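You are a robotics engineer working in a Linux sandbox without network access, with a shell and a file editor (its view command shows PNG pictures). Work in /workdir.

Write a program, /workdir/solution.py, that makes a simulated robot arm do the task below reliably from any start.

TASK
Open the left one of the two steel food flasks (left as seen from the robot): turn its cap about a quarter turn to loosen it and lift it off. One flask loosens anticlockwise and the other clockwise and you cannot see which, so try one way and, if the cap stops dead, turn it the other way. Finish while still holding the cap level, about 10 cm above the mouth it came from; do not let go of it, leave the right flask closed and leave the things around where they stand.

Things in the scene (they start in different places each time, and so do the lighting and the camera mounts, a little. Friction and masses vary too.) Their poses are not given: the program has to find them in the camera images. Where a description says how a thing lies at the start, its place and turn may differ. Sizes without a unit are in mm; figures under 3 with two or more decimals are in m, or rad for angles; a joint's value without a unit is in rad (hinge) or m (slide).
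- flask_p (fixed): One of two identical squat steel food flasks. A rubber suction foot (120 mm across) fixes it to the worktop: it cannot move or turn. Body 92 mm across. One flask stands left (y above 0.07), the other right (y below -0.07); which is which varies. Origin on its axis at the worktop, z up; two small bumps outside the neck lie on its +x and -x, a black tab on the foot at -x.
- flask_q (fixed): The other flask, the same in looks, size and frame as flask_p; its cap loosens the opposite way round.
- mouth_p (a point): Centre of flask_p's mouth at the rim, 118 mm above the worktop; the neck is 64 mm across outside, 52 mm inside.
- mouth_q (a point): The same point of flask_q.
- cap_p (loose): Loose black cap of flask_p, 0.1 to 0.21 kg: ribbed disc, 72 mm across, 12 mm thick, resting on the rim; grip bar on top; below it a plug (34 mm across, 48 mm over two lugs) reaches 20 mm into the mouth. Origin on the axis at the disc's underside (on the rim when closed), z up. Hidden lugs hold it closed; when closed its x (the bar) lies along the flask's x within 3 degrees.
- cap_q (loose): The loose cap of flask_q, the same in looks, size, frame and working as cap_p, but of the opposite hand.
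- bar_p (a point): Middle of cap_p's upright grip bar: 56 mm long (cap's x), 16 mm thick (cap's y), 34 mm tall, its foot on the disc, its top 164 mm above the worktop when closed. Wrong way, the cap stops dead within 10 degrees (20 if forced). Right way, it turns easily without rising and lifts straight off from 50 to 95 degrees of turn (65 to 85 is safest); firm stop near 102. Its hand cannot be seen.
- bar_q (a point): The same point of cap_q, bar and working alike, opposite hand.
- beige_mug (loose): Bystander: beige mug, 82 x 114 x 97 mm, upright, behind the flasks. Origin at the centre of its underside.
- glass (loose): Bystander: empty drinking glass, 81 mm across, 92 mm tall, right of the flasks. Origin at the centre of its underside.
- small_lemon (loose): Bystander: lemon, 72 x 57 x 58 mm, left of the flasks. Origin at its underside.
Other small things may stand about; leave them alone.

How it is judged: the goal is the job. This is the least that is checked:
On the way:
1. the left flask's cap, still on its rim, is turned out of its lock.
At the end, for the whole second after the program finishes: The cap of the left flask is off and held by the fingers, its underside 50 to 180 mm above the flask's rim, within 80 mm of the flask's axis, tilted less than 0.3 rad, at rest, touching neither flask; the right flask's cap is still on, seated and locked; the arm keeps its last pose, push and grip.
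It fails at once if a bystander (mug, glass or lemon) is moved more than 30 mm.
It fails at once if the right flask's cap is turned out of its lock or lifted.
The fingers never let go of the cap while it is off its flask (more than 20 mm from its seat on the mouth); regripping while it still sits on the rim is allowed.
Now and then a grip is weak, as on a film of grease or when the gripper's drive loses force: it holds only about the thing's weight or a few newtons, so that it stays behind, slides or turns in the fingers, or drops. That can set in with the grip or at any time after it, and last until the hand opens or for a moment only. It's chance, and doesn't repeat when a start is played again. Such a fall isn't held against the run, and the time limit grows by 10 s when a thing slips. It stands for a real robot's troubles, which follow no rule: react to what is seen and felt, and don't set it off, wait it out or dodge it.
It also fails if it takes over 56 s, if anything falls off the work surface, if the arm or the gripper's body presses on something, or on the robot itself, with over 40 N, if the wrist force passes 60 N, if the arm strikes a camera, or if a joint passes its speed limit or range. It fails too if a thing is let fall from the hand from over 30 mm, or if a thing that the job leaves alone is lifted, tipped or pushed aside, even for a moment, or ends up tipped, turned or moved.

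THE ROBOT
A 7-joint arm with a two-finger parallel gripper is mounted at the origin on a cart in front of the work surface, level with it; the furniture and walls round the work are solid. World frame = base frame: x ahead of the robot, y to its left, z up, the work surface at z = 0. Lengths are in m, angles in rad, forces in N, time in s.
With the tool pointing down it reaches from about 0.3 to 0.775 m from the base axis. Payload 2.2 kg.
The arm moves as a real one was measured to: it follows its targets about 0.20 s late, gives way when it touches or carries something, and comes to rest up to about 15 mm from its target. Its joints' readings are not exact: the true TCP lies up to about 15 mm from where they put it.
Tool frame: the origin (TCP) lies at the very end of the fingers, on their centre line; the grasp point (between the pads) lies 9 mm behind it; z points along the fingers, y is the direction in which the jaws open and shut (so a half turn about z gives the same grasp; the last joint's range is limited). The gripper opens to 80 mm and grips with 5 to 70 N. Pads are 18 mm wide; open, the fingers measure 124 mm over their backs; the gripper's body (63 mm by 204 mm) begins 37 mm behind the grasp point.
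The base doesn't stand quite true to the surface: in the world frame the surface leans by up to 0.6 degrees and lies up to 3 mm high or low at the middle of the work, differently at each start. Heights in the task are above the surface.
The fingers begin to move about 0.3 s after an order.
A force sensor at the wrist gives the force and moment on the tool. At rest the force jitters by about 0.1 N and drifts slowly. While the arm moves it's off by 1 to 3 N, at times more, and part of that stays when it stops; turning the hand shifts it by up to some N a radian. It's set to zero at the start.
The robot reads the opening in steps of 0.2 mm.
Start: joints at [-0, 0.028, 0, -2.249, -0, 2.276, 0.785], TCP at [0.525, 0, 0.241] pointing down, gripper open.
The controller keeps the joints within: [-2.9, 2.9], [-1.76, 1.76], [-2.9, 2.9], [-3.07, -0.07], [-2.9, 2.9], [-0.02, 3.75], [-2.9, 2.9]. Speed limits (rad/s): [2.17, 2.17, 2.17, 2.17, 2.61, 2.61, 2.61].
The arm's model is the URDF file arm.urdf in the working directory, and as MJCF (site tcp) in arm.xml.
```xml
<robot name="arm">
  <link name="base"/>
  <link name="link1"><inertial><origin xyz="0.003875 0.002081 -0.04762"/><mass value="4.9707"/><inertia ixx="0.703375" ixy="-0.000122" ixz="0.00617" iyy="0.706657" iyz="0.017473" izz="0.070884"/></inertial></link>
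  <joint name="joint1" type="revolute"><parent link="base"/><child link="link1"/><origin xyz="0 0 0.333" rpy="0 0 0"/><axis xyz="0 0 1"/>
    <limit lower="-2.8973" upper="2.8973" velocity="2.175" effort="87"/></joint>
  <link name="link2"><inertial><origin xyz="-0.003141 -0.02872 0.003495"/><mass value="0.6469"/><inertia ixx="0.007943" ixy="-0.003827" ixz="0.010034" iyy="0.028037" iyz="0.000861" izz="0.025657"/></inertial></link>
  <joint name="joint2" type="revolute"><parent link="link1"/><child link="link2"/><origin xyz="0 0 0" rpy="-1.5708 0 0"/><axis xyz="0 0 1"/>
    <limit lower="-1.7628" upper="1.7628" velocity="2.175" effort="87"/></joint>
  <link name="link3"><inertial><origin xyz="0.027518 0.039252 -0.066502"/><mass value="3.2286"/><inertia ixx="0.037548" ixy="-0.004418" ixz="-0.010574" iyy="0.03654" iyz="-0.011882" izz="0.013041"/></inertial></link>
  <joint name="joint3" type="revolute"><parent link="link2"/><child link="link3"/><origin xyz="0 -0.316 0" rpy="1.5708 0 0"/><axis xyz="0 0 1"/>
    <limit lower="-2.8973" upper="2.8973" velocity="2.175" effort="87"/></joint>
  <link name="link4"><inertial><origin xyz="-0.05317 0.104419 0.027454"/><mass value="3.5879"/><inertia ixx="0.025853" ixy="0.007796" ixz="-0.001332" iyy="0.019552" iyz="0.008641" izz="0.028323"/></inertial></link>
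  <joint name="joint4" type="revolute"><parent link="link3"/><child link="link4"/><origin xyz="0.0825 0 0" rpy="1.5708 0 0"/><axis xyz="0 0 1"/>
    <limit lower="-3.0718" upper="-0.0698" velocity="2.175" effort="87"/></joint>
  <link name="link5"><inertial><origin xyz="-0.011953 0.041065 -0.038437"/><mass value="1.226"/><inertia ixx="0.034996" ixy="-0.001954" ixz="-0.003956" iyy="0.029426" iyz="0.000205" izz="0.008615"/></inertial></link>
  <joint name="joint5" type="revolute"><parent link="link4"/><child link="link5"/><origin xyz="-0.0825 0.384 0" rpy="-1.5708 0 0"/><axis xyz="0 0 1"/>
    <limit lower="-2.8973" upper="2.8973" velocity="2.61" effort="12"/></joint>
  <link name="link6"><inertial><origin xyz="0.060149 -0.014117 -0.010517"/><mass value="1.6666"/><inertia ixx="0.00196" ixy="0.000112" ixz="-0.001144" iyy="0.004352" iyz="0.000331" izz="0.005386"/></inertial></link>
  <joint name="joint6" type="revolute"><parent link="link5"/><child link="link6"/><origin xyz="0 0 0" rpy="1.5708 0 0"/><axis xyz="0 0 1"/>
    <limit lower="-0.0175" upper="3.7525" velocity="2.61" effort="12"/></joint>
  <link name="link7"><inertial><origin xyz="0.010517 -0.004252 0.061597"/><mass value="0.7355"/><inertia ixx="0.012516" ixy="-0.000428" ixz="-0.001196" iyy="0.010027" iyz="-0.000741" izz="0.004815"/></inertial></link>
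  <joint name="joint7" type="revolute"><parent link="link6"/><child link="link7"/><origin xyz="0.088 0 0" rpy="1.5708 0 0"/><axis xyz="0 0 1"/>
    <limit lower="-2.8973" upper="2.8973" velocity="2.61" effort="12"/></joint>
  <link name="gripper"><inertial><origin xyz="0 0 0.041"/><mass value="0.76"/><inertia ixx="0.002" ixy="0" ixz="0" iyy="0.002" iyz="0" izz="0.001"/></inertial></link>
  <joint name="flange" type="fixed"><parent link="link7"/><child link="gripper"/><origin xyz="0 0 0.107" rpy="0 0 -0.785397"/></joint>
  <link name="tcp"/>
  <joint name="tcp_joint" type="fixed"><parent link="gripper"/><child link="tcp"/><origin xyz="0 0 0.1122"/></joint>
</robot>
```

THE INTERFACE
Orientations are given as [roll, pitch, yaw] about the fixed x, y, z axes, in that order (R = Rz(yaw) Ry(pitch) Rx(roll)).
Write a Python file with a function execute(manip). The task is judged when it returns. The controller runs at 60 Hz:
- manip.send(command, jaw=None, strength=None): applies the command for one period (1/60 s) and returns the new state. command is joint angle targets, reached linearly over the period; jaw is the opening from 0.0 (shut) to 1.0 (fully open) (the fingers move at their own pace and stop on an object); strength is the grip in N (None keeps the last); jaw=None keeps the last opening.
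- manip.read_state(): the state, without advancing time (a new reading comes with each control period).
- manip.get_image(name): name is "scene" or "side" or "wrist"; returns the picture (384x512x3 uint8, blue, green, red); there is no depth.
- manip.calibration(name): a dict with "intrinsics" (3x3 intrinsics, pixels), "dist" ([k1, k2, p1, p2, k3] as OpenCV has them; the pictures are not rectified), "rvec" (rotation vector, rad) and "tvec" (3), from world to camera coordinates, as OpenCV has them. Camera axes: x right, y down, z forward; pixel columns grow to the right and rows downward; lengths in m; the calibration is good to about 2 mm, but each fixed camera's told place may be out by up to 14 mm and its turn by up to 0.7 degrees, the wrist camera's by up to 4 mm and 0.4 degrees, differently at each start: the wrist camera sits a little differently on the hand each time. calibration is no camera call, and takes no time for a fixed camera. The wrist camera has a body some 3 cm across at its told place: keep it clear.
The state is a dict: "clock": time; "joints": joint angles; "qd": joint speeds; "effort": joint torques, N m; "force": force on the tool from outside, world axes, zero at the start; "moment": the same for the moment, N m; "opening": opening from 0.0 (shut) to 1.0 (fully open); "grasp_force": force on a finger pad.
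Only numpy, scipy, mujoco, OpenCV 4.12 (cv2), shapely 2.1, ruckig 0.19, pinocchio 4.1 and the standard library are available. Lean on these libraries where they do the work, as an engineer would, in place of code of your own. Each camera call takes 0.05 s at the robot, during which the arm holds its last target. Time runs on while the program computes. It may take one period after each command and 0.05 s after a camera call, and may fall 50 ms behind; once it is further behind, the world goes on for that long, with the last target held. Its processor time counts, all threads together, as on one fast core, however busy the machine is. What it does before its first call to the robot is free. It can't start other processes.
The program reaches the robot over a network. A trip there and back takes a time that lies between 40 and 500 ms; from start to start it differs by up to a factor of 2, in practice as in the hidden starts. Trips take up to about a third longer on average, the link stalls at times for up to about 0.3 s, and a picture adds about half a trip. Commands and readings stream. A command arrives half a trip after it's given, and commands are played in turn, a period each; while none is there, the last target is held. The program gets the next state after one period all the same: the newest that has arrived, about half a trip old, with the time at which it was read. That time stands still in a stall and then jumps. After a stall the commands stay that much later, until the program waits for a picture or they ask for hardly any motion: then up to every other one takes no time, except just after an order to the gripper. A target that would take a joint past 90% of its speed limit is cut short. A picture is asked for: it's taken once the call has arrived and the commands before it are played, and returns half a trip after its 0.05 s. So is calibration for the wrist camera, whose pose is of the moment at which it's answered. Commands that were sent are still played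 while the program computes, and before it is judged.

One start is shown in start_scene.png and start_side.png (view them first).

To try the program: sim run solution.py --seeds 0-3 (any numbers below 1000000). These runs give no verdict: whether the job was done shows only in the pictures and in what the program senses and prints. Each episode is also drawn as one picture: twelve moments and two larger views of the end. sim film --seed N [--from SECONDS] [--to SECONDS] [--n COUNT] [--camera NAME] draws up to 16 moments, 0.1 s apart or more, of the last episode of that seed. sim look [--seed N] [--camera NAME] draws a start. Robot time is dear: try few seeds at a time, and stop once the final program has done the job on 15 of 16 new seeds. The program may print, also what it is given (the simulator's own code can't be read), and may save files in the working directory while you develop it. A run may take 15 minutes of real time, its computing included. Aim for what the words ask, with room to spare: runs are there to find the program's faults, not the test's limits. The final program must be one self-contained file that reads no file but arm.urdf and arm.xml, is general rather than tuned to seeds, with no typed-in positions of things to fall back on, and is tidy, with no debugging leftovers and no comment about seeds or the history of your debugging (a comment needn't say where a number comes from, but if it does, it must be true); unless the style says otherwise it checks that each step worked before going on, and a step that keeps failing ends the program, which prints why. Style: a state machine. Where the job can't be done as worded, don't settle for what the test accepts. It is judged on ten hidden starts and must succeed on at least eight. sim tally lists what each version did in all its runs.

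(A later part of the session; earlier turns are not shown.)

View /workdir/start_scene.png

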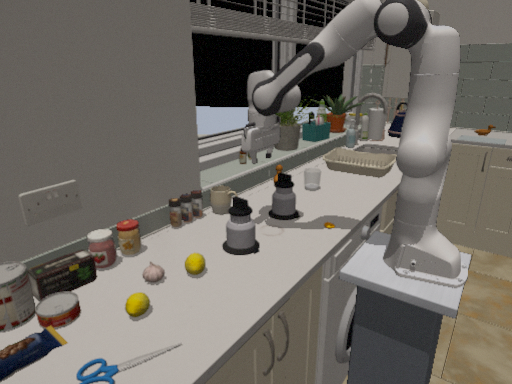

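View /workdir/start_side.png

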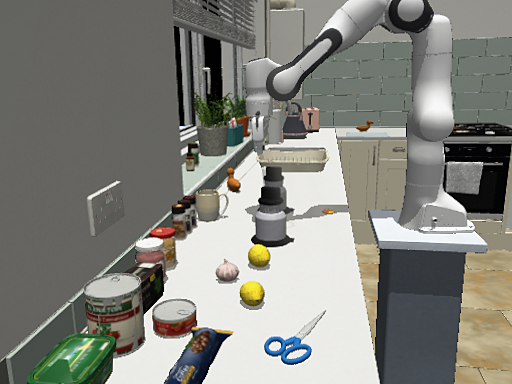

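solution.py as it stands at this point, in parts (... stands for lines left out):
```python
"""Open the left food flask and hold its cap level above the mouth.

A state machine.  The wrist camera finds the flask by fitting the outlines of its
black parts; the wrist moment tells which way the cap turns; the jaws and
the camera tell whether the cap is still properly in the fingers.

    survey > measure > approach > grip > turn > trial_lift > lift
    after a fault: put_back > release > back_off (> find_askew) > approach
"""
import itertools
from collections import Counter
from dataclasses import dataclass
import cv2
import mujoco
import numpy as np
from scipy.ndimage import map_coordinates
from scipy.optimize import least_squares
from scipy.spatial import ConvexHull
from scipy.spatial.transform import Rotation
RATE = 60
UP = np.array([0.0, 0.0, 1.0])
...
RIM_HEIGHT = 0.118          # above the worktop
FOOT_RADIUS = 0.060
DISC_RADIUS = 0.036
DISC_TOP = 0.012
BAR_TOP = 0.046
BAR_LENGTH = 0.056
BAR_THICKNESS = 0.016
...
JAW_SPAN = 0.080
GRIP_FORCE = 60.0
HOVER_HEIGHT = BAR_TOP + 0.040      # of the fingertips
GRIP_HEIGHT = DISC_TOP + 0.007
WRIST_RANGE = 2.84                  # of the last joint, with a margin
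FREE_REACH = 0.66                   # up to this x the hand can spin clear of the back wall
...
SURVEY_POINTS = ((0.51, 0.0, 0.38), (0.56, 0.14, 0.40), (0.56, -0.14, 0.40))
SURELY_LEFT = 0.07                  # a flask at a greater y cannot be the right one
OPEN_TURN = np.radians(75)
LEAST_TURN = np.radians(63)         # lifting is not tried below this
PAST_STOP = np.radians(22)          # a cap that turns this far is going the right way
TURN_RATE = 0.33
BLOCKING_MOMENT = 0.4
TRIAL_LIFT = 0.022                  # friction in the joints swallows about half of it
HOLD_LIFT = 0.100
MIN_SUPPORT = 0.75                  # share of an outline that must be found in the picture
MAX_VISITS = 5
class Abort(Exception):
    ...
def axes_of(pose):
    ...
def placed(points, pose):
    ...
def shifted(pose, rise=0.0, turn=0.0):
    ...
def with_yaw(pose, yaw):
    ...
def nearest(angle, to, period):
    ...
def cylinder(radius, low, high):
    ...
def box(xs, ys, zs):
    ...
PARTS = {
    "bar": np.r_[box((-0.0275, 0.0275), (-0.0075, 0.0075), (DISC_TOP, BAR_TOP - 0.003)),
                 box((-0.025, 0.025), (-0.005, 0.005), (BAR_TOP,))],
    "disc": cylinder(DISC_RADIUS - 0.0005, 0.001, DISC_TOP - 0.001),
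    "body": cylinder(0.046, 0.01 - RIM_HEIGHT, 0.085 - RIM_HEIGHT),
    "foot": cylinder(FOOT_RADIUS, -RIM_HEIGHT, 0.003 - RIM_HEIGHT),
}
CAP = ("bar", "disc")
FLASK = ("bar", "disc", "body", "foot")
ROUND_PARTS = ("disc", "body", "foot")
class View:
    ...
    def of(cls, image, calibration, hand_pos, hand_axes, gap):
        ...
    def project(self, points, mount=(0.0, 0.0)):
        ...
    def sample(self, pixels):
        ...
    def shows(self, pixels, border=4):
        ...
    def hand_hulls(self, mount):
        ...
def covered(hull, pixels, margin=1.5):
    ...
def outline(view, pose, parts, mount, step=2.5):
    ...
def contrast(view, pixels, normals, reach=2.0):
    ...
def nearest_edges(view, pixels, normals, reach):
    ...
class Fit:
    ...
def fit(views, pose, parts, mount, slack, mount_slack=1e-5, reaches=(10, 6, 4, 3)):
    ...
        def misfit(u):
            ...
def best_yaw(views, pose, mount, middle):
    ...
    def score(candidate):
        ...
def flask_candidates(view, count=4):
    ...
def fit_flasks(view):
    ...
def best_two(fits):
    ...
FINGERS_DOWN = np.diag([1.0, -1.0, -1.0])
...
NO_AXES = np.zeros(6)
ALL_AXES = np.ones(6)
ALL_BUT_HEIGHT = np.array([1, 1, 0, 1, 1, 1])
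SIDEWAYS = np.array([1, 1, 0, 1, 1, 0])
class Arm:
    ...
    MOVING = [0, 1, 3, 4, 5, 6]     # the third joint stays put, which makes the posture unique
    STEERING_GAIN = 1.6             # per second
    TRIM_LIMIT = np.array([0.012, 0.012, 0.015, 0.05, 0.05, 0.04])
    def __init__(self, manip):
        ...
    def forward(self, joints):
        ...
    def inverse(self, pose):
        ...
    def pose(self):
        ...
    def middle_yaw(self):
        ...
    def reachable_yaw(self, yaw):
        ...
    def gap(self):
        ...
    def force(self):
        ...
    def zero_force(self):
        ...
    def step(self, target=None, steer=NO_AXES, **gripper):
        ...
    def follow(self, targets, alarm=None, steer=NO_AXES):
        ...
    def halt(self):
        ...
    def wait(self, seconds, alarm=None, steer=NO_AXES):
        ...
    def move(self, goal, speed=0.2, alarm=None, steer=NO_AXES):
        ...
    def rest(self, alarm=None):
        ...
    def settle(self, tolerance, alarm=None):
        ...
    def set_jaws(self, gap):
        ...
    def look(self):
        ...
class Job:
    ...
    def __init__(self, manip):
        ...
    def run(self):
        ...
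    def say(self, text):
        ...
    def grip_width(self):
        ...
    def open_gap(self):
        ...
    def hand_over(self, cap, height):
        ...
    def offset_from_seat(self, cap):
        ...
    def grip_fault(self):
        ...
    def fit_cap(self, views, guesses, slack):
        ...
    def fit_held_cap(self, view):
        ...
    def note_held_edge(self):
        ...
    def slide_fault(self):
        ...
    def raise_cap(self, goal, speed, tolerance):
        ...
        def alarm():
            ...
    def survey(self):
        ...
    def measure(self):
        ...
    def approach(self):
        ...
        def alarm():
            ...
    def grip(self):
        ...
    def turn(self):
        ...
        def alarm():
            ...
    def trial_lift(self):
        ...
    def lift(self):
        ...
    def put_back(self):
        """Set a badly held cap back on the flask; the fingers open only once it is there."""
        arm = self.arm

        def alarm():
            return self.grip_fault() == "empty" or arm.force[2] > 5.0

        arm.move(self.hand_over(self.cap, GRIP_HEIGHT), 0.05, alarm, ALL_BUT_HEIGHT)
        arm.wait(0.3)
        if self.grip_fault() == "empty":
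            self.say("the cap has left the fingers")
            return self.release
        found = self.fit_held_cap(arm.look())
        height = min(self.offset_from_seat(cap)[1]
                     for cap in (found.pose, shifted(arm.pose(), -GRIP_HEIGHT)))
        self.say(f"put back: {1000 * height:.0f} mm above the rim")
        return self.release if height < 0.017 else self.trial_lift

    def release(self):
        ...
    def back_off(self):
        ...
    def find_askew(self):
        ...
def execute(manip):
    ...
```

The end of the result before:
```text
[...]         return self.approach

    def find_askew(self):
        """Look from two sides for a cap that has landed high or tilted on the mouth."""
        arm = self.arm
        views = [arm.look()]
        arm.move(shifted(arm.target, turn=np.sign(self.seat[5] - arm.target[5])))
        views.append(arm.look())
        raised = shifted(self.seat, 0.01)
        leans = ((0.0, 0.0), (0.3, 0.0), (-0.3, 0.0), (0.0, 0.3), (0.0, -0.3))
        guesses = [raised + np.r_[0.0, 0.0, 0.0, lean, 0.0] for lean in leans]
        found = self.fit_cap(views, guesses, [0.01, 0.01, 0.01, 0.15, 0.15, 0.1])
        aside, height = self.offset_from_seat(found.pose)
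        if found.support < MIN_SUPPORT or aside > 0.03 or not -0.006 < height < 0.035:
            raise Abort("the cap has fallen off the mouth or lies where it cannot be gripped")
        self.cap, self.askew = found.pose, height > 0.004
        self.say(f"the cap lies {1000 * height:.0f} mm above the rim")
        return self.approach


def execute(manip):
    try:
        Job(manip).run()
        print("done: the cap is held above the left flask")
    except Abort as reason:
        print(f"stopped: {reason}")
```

```bash
cd /workdir; python3 - <<'EOF'
s=open('solution.py').read()
a='''        height = min(self.offset_from_seat(cap)[1]
                     for cap in (found.pose, shifted(arm.pose(), -GRIP_HEIGHT)))
'''
b='''        _, height = self.offset_from_seat(shifted(arm.pose(), -GRIP_HEIGHT))
        if found.support > MIN_SUPPORT:     # a cap that has slid is lower than the hand implies
            height = min(height, self.offset_from_seat(found.pose)[1])
'''
assert a in s; s=s.replace(a,b)
s=s.replace('''black parts; the wrist moment tells which way the cap turns; the jaws and
the camera tell''','''black parts; the wrist moment tells which way the cap turns; the jaws and the
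camera tell''')
open('solution.py','w').write(s)
EOF
sim run solution.py --seeds 5000-5007 | grep -v printed | tee dev/final1.txt
```

```text
seed 5000: ran (25.32 s, 0.48 s of it while the program computed)
  peaks (forces smoothed over 0.04 s; joint_speed as a share of its limit): {'wrist_N': 4.71, 'joint_speed': 0.58}
      1.6 s  flasks at [0.562 0.074] and [ 0.537 -0.143]
      7.9 s  cap at [0.558 0.078 0.12 ], bar at -25 degrees, 92% of the outline found
     13.0 s  grip: good, gap 15.6 mm
     14.1 s  turn: blocked, at 3 degrees
     18.8 s  turn: free, at -74 degrees
     20.8 s  lift: good, 11 mm up, 1 mm from the axis
     23.9 s  lift: good, 99 mm up, 0 mm from the axis
    done: the cap is held above the left flask
seed 5001: ran (25.83 s, 0.74 s of it while the program computed)
  peaks (forces smoothed over 0.04 s; joint_speed as a share of its limit): {'wrist_N': 5.07, 'joint_speed': 0.56}
      1.6 s  flasks at [0.626 0.076] and [ 0.595 -0.149]
      8.3 s  cap at [0.623 0.086 0.122], bar at -12 degrees, 93% of the outline found
     13.4 s  grip: good, gap 15.6 mm
     14.5 s  turn: blocked, at 3 degrees
     19.1 s  turn: free, at -74 degrees
     21.3 s  lift: good, 12 mm up, 1 mm from the axis
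     24.5 s  lift: good, 99 mm up, 0 mm from the axis
    done: the cap is held above the left flask
seed 5002: ran (25.39 s, 0.42 s of it while the program computed)
  peaks (forces smoothed over 0.04 s; joint_speed as a share of its limit): {'wrist_N': 4.21, 'joint_speed': 0.58}
      1.6 s  flasks at [0.536 0.21 ] and [ 0.428 -0.3  ]
      8.0 s  cap at [0.526 0.216 0.122], bar at -23 degrees, 92% of the outline found
     14.1 s  grip: good, gap 15.6 mm
     18.6 s  turn: free, at 74 degrees
     20.9 s  lift: good, 12 mm up, 1 mm from the axis
     24.0 s  lift: good, 99 mm up, 1 mm from the axis
    done: the cap is held above the left flask
seed 5003: ran (25.22 s, 0.46 s of it while the program computed)
  peaks (forces smoothed over 0.04 s; joint_speed as a share of its limit): {'wrist_N': 5.95, 'joint_speed': 0.57}
      1.6 s  flasks at [0.485 0.175] and [ 0.625 -0.202]
      7.8 s  cap at [0.478 0.178 0.122], bar at -16 degrees, 91% of the outline found
     14.2 s  grip: good, gap 15.6 mm
     18.7 s  turn: free, at 74 degrees
     20.7 s  lift: good, 12 mm up, 1 mm from the axis
     23.9 s  lift: good, 99 mm up, 1 mm from the axis
    done: the cap is held above the left flask
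seed 5004: ran (25.92 s, 0.42 s of it while the program computed)
  peaks (forces smoothed over 0.04 s; joint_speed as a share of its limit): {'wrist_N': 3.54, 'joint_speed': 0.55}
      1.6 s  flasks at [0.45  0.132] and [ 0.587 -0.178]
      7.8 s  cap at [0.446 0.135 0.12 ], bar at -7 degrees, 92% of the outline found
     13.3 s  grip: good, gap 15.6 mm
     14.5 s  turn: blocked, at 6 degrees
     19.4 s  turn: free, at -74 degrees
     21.4 s  lift: good, 12 mm up, 1 mm from the axis
     24.6 s  lift: good, 99 mm up, 0 mm from the axis
    done: the cap is held above the left flask
seed 5005: ran (28.77 s, 0.53 s of it while the program computed)
  peaks (forces smoothed over 0.04 s; joint_speed as a share of its limit): {'wrist_N': 5.43, 'joint_speed': 0.6}
      1.8 s  flasks at [0.491 0.27 ] and [ 0.653 -0.192]
      9.1 s  cap at [0.476 0.274 0.123], bar at -23 degrees, 93% of the outline found
     15.4 s  grip: good, gap 15.6 mm
     16.9 s  turn: blocked, at 3 degrees
     21.7 s  turn: free, at -74 degrees
     23.9 s  lift: good, 11 mm up, 1 mm from the axis
     27.4 s  lift: good, 100 mm up, 0 mm from the axis
    done: the cap is held above the left flask
seed 5006: ran (30.77 s, 0.97 s of it while the program computed)
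  peaks (forces smoothed over 0.04 s; joint_speed as a share of its limit): {'wrist_N': 6.42, 'joint_speed': 0.54}
      6.9 s  flasks at [0.634 0.064] and [ 0.642 -0.264]
     13.8 s  cap at [0.634 0.071 0.122], bar at -5 degrees, 93% of the outline found
     18.9 s  grip: good, gap 15.6 mm
     23.8 s  turn: free, at 74 degrees
     26.0 s  lift: good, 11 mm up, 2 mm from the axis
     29.4 s  lift: good, 100 mm up, 0 mm from the axis
    done: the cap is held above the left flask
seed 5007: ran (25.35 s, 0.5 s of it while the program computed)
  peaks (forces smoothed over 0.04 s; joint_speed as a share of its limit): {'wrist_N': 2.18, 'joint_speed': 0.52}
      1.6 s  flasks at [0.62  0.103] and [ 0.546 -0.294]
      7.9 s  cap at [0.614 0.106 0.123], bar at 20 degrees, 92% of the outline found
     12.5 s  grip: good, gap 15.6 mm
     13.7 s  turn: blocked, at 5 degrees
     18.7 s  turn: free, at -74 degrees
     20.8 s  lift: good, 11 mm up, 2 mm from the axis
     24.0 s  lift: good, 99 mm up, 1 mm from the axis
    done: the cap is held above the left flask
seed 5000 drawn, picture: /workdir/pics/film_42_5000.png
seed 5001 drawn, picture: /workdir/pics/film_42_5001.png
seed 5002 drawn, picture: /workdir/pics/film_42_5002.png
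seed 5003 drawn, picture: /workdir/pics/film_42_5003.png
seed 5004 drawn, picture: /workdir/pics/film_42_5004.png
seed 5005 drawn, picture: /workdir/pics/film_42_5005.png
seed 5006 drawn, picture: /workdir/pics/film_42_5006.png
seed 5007 drawn, picture: /workdir/pics/film_42_5007.png
8 run
```

```bash
cd /workdir; sim run solution.py --seeds 5008-5015 | grep -v printed | tee dev/final2.txt; python3 - <<'EOF'
import cv2,numpy as np,glob
for k,r in enumerate((range(5000,5008),range(5008,5016))):
    I=[]
    for s in r:
        im=cv2.imread(glob.glob(f'pics/film_*_{s}.png')[0])[675:]
        I.append(np.hstack([cv2.resize(im[:,:600],(440,330)),cv2.resize(im[110:400,740:1050],(440,330))]))
    cv2.imwrite(f'dev/end{k}.png',np.vstack([np.hstack(I[i:i+2]) for i in range(0,8,2)]))
EOF
sim tally
```

View /workdir/dev/end0.png

View /workdir/dev/end1.png

```text
seed 5008: ran (24.08 s, 0.53 s of it while the program computed)
  peaks (forces smoothed over 0.04 s; joint_speed as a share of its limit): {'wrist_N': 5.06, 'joint_speed': 0.52}
      1.7 s  flasks at [0.638 0.017] and [ 0.548 -0.14 ]
      8.2 s  cap at [0.635 0.024 0.122], bar at 5 degrees, 94% of the outline found
     12.9 s  grip: good, gap 15.6 mm
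     17.5 s  turn: free, at 74 degrees
     20.5 s  lift: good, 26 mm up, 6 mm from the axis
     22.7 s  lift: good, 103 mm up, 1 mm from the axis
    done: the cap is held above the left flask
seed 5009: ran (26.83 s, 0.48 s of it while the program computed)
  peaks (forces smoothed over 0.04 s; joint_speed as a share of its limit): {'wrist_N': 4.76, 'joint_speed': 0.52}
      1.6 s  flasks at [0.496 0.098] and [ 0.591 -0.192]
      8.0 s  cap at [0.489 0.103 0.119], bar at 15 degrees, 93% of the outline found
     13.5 s  grip: good, gap 15.6 mm
     15.0 s  turn: blocked, at 7 degrees
     20.1 s  turn: free, at -74 degrees
     22.2 s  lift: good, 12 mm up, 2 mm from the axis
     25.5 s  lift: good, 99 mm up, 1 mm from the axis
    done: the cap is held above the left flask
seed 5010: ran (26.12 s, 0.42 s of it while the program computed)
  peaks (forces smoothed over 0.04 s; joint_speed as a share of its limit): {'wrist_N': 5.03, 'joint_speed': 0.56}
      1.6 s  flasks at [0.549 0.118] and [ 0.661 -0.115]
      8.2 s  cap at [0.546 0.123 0.126], bar at -11 degrees, 91% of the outline found
     13.3 s  grip: good, gap 15.6 mm
     14.5 s  turn: blocked, at 2 degrees
     19.2 s  turn: free, at -74 degrees
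     21.4 s  lift: good, 13 mm up, 2 mm from the axis
     24.7 s  lift: good, 100 mm up, 0 mm from the axis
    done: the cap is held above the left flask
seed 5011: ran (31.13 s, 0.91 s of it while the program computed)
  peaks (forces smoothed over 0.04 s; joint_speed as a share of its limit): {'wrist_N': 4.41, 'joint_speed': 0.57}
      6.5 s  flasks at [0.496 0.213] and [ 0.653 -0.27 ]
     13.8 s  cap at [0.49  0.215 0.12 ], bar at -20 degrees, 92% of the outline found
     19.6 s  grip: good, gap 15.6 mm
     24.1 s  turn: free, at 74 degrees
     26.2 s  lift: good, 12 mm up, 2 mm from the axis
     29.8 s  lift: good, 100 mm up, 1 mm from the axis
    done: the cap is held above the left flask
seed 5012: ran (31.9 s, 0.54 s of it while the program computed)
  peaks (forces smoothed over 0.04 s; joint_speed as a share of its limit): {'wrist_N': 8.89, 'joint_speed': 0.54}
      1.6 s  flasks at [0.553 0.161] and [ 0.417 -0.263]
      8.1 s  cap at [0.547 0.165 0.118], bar at -4 degrees, 92% of the outline found
     13.2 s  grip: good, gap 15.6 mm
     17.9 s  turn: weak, at 68 degrees
     20.7 s  the cap sits on the rim, at 69 degrees
     24.3 s  grip: good, gap 15.6 mm
     25.2 s  turn: free, at 73 degrees
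     28.2 s  lift: good, 20 mm up, 6 mm from the axis
     30.5 s  lift: good, 98 mm up, 2 mm from the axis
    done: the cap is held above the left flask
seed 5013: ran (25.35 s, 0.3 s of it while the program computed)
  peaks (forces smoothed over 0.04 s; joint_speed as a share of its limit): {'wrist_N': 6.14, 'joint_speed': 0.58}
      1.6 s  flasks at [0.497 0.198] and [ 0.486 -0.31 ]
      8.1 s  cap at [0.491 0.202 0.127], bar at -20 degrees, 92% of the outline found
     14.0 s  grip: good, gap 15.6 mm
     18.6 s  turn: free, at 74 degrees
     20.7 s  lift: good, 11 mm up, 1 mm from the axis
     24.0 s  lift: good, 99 mm up, 1 mm from the axis
    done: the cap is held above the left flask
seed 5014: ran (24.86 s, 0.7 s of it while the program computed)
  peaks (forces smoothed over 0.04 s; joint_speed as a share of its limit): {'wrist_N': 8.42, 'joint_speed': 0.53}
      1.6 s  flasks at [0.494 0.133] and [ 0.542 -0.073]
      7.9 s  cap at [0.484 0.139 0.123], bar at 1 degrees, 93% of the outline found
     13.8 s  grip: good, gap 15.6 mm
     18.4 s  turn: free, at 74 degrees
     20.4 s  lift: good, 11 mm up, 1 mm from the axis
     23.5 s  lift: good, 99 mm up, 0 mm from the axis
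    done: the cap is held above the left flask
seed 5015: ran (26.72 s, 0.54 s of it while the program computed)
  peaks (forces smoothed over 0.04 s; joint_speed as a share of its limit): {'wrist_N': 3.64, 'joint_speed': 0.53}
      1.8 s  flasks at [0.457 0.058] and [ 0.635 -0.195]
      8.2 s  cap at [0.452 0.06  0.123], bar at 0 degrees, 93% of the outline found
     13.8 s  grip: good, gap 15.6 mm
     15.0 s  turn: blocked, at 3 degrees
     19.8 s  turn: free, at -74 degrees
     22.0 s  lift: good, 13 mm up, 1 mm from the axis
     25.3 s  lift: good, 99 mm up, 1 mm from the axis
    done: the cap is held above the left flask
seed 5008 drawn, picture: /workdir/pics/film_50_5008.png
seed 5009 drawn, picture: /workdir/pics/film_50_5009.png
seed 5010 drawn, picture: /workdir/pics/film_50_5010.png
seed 5011 drawn, picture: /workdir/pics/film_50_5011.png
seed 5012 drawn, picture: /workdir/pics/film_50_5012.png
seed 5013 drawn, picture: /workdir/pics/film_50_5013.png
seed 5014 drawn, picture: /workdir/pics/film_50_5014.png
seed 5015 drawn, picture: /workdir/pics/film_50_5015.png
8 run
version 1, dev/probe1.py: 3 runs, on seeds 0-2; peak wrist force 1 N, highest fall 0 mm, largest shift of a thing to be left alone 0 mm
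version 2, dev/logged.py: 2 runs, on seeds 0-1; peak wrist force 8 N, highest fall 0 mm, largest shift of a thing to be left alone 0 mm
version 3, dev/logged.py: 6 runs, on seeds 2-7; peak wrist force 8 N, highest fall 0 mm, largest shift of a thing to be left alone 0 mm
version 4, dev/logged.py: 4 runs, on seeds 104-105,110,114; peak wrist force 21 N, highest fall 856 mm, largest shift of a thing to be left alone 9 mm
version 5, dev/logged.py: 4 runs, on seeds 105,110,114,121; peak wrist force 12 N, highest fall 75 mm, largest shift of a thing to be left alone 0 mm
version 6, dev/logged.py: 8 runs, on seeds 10-17; peak wrist force 7 N, highest fall 0 mm, largest shift of a thing to be left alone 0 mm
version 7, dev/logged.py: 2 runs, on seeds 20-21; peak wrist force 4 N, highest fall 8 mm, largest shift of a thing to be left alone 0 mm
version 8, dev/logged.py: 1 runs, on seeds 22; peak wrist force 13 N, highest fall 0 mm, largest shift of a thing to be left alone 0 mm
version 9, dev/logged.py: 1 runs, on seeds 23; peak wrist force 7 N, highest fall 0 mm, largest shift of a thing to be left alone 0 mm
version 10, dev/logged.py: 1 runs, on seeds 114; peak wrist force 4 N, highest fall 0 mm, largest shift of a thing to be left alone 0 mm
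version 11, dev/logged.py: 2 runs, on seeds 24-25; peak wrist force 8 N, highest fall 0 mm, largest shift of a thing to be left alone 0 mm
version 12, solution.py as it stands: 16 runs, on seeds 5000-5015; peak wrist force 9 N, highest fall 0 mm, largest shift of a thing to be left alone 0 mm
```

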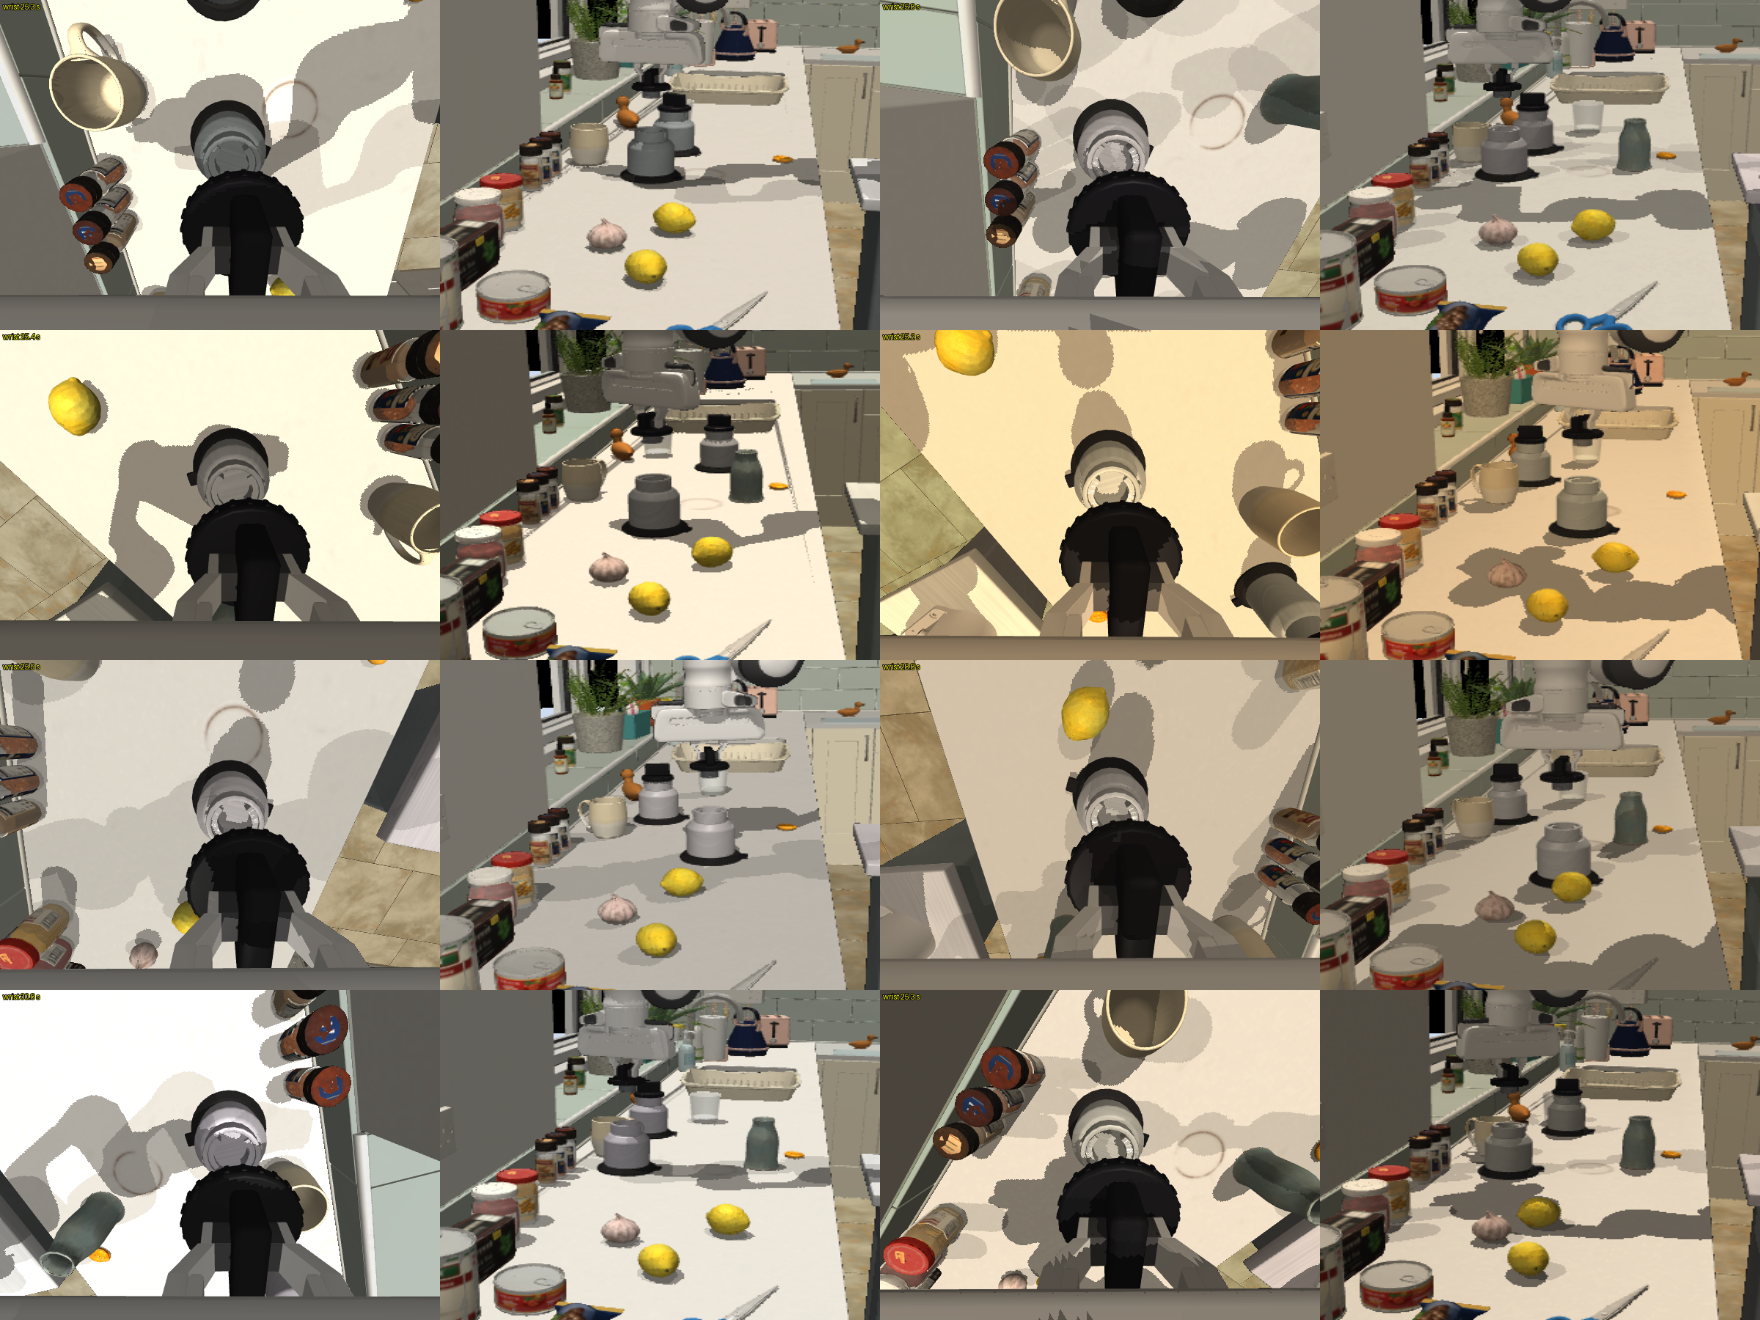

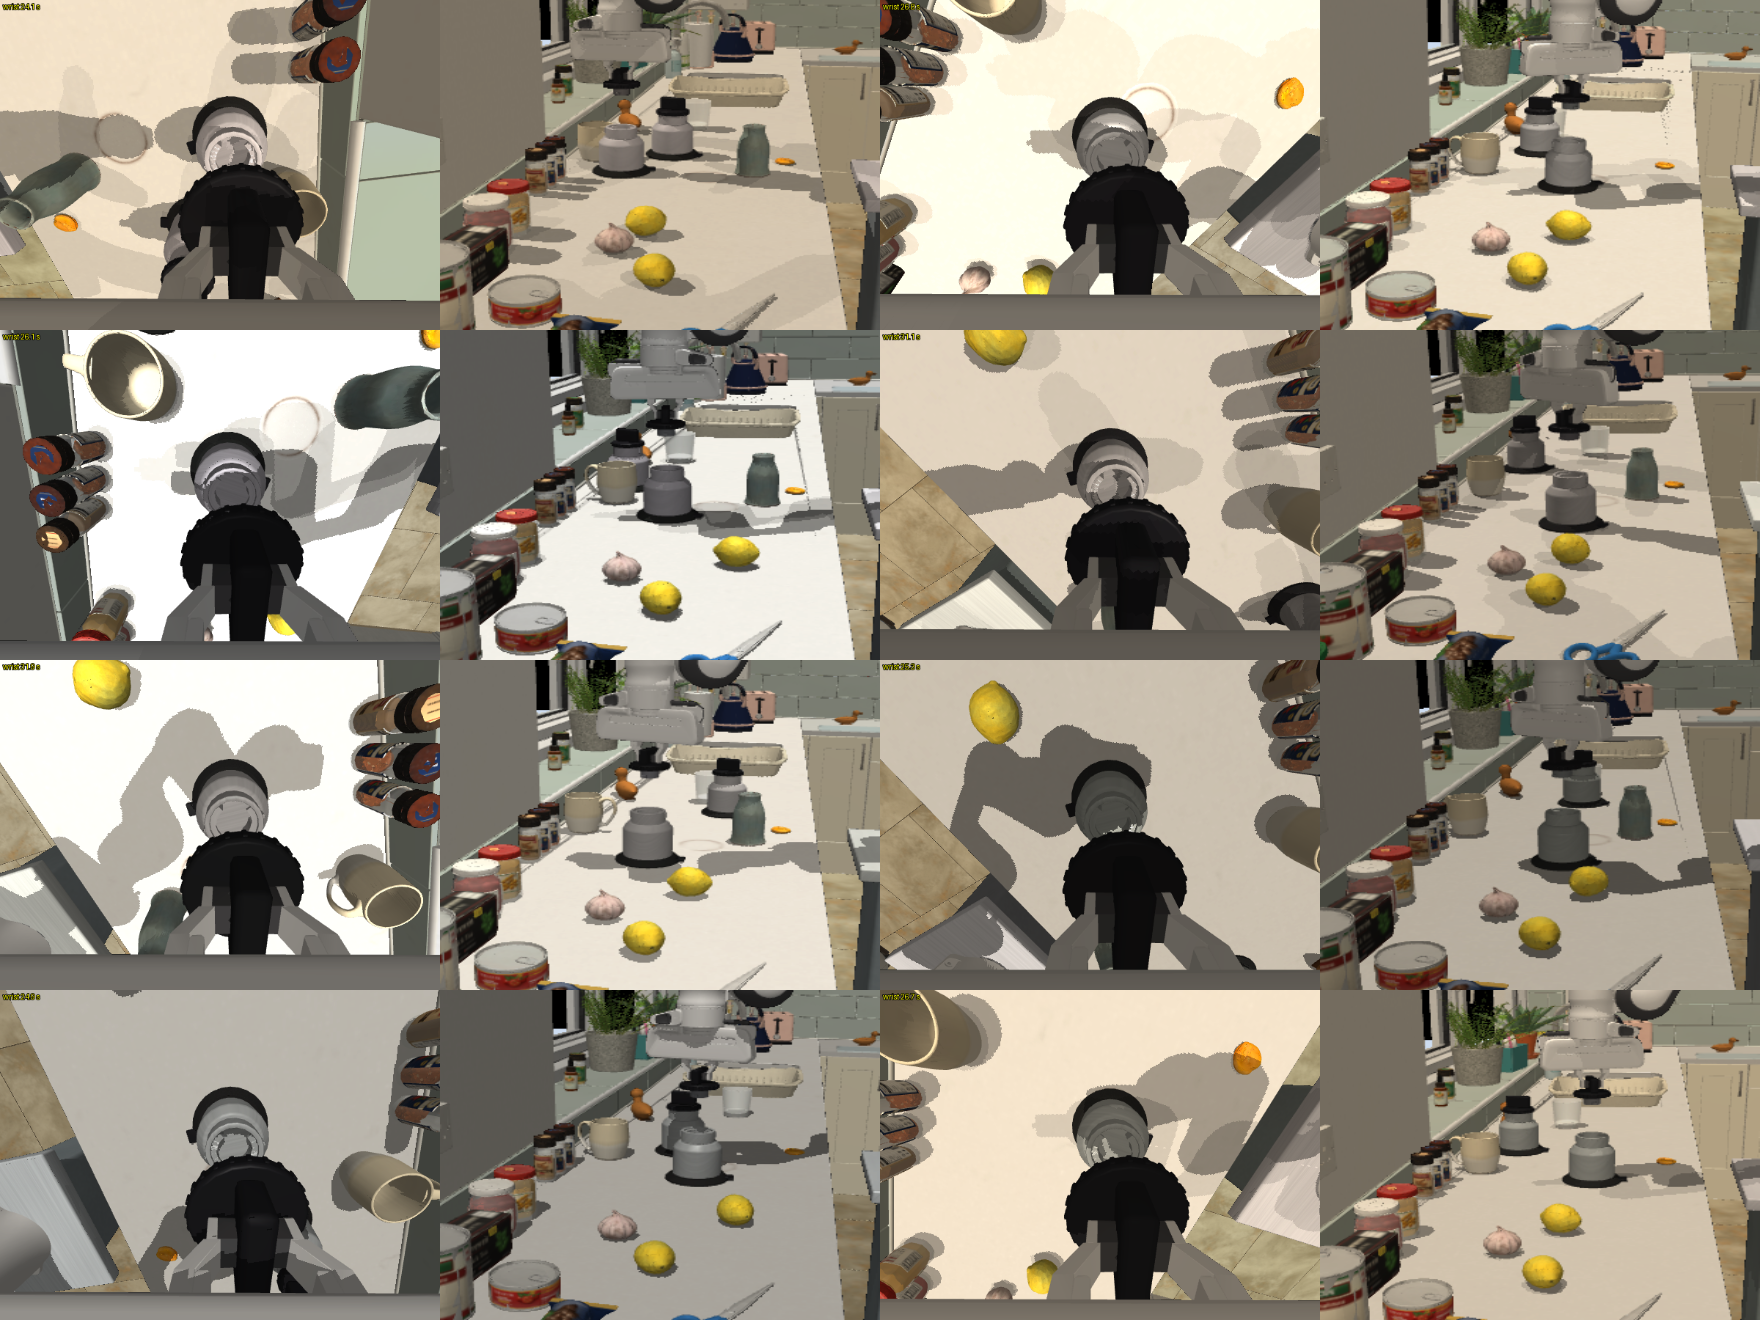

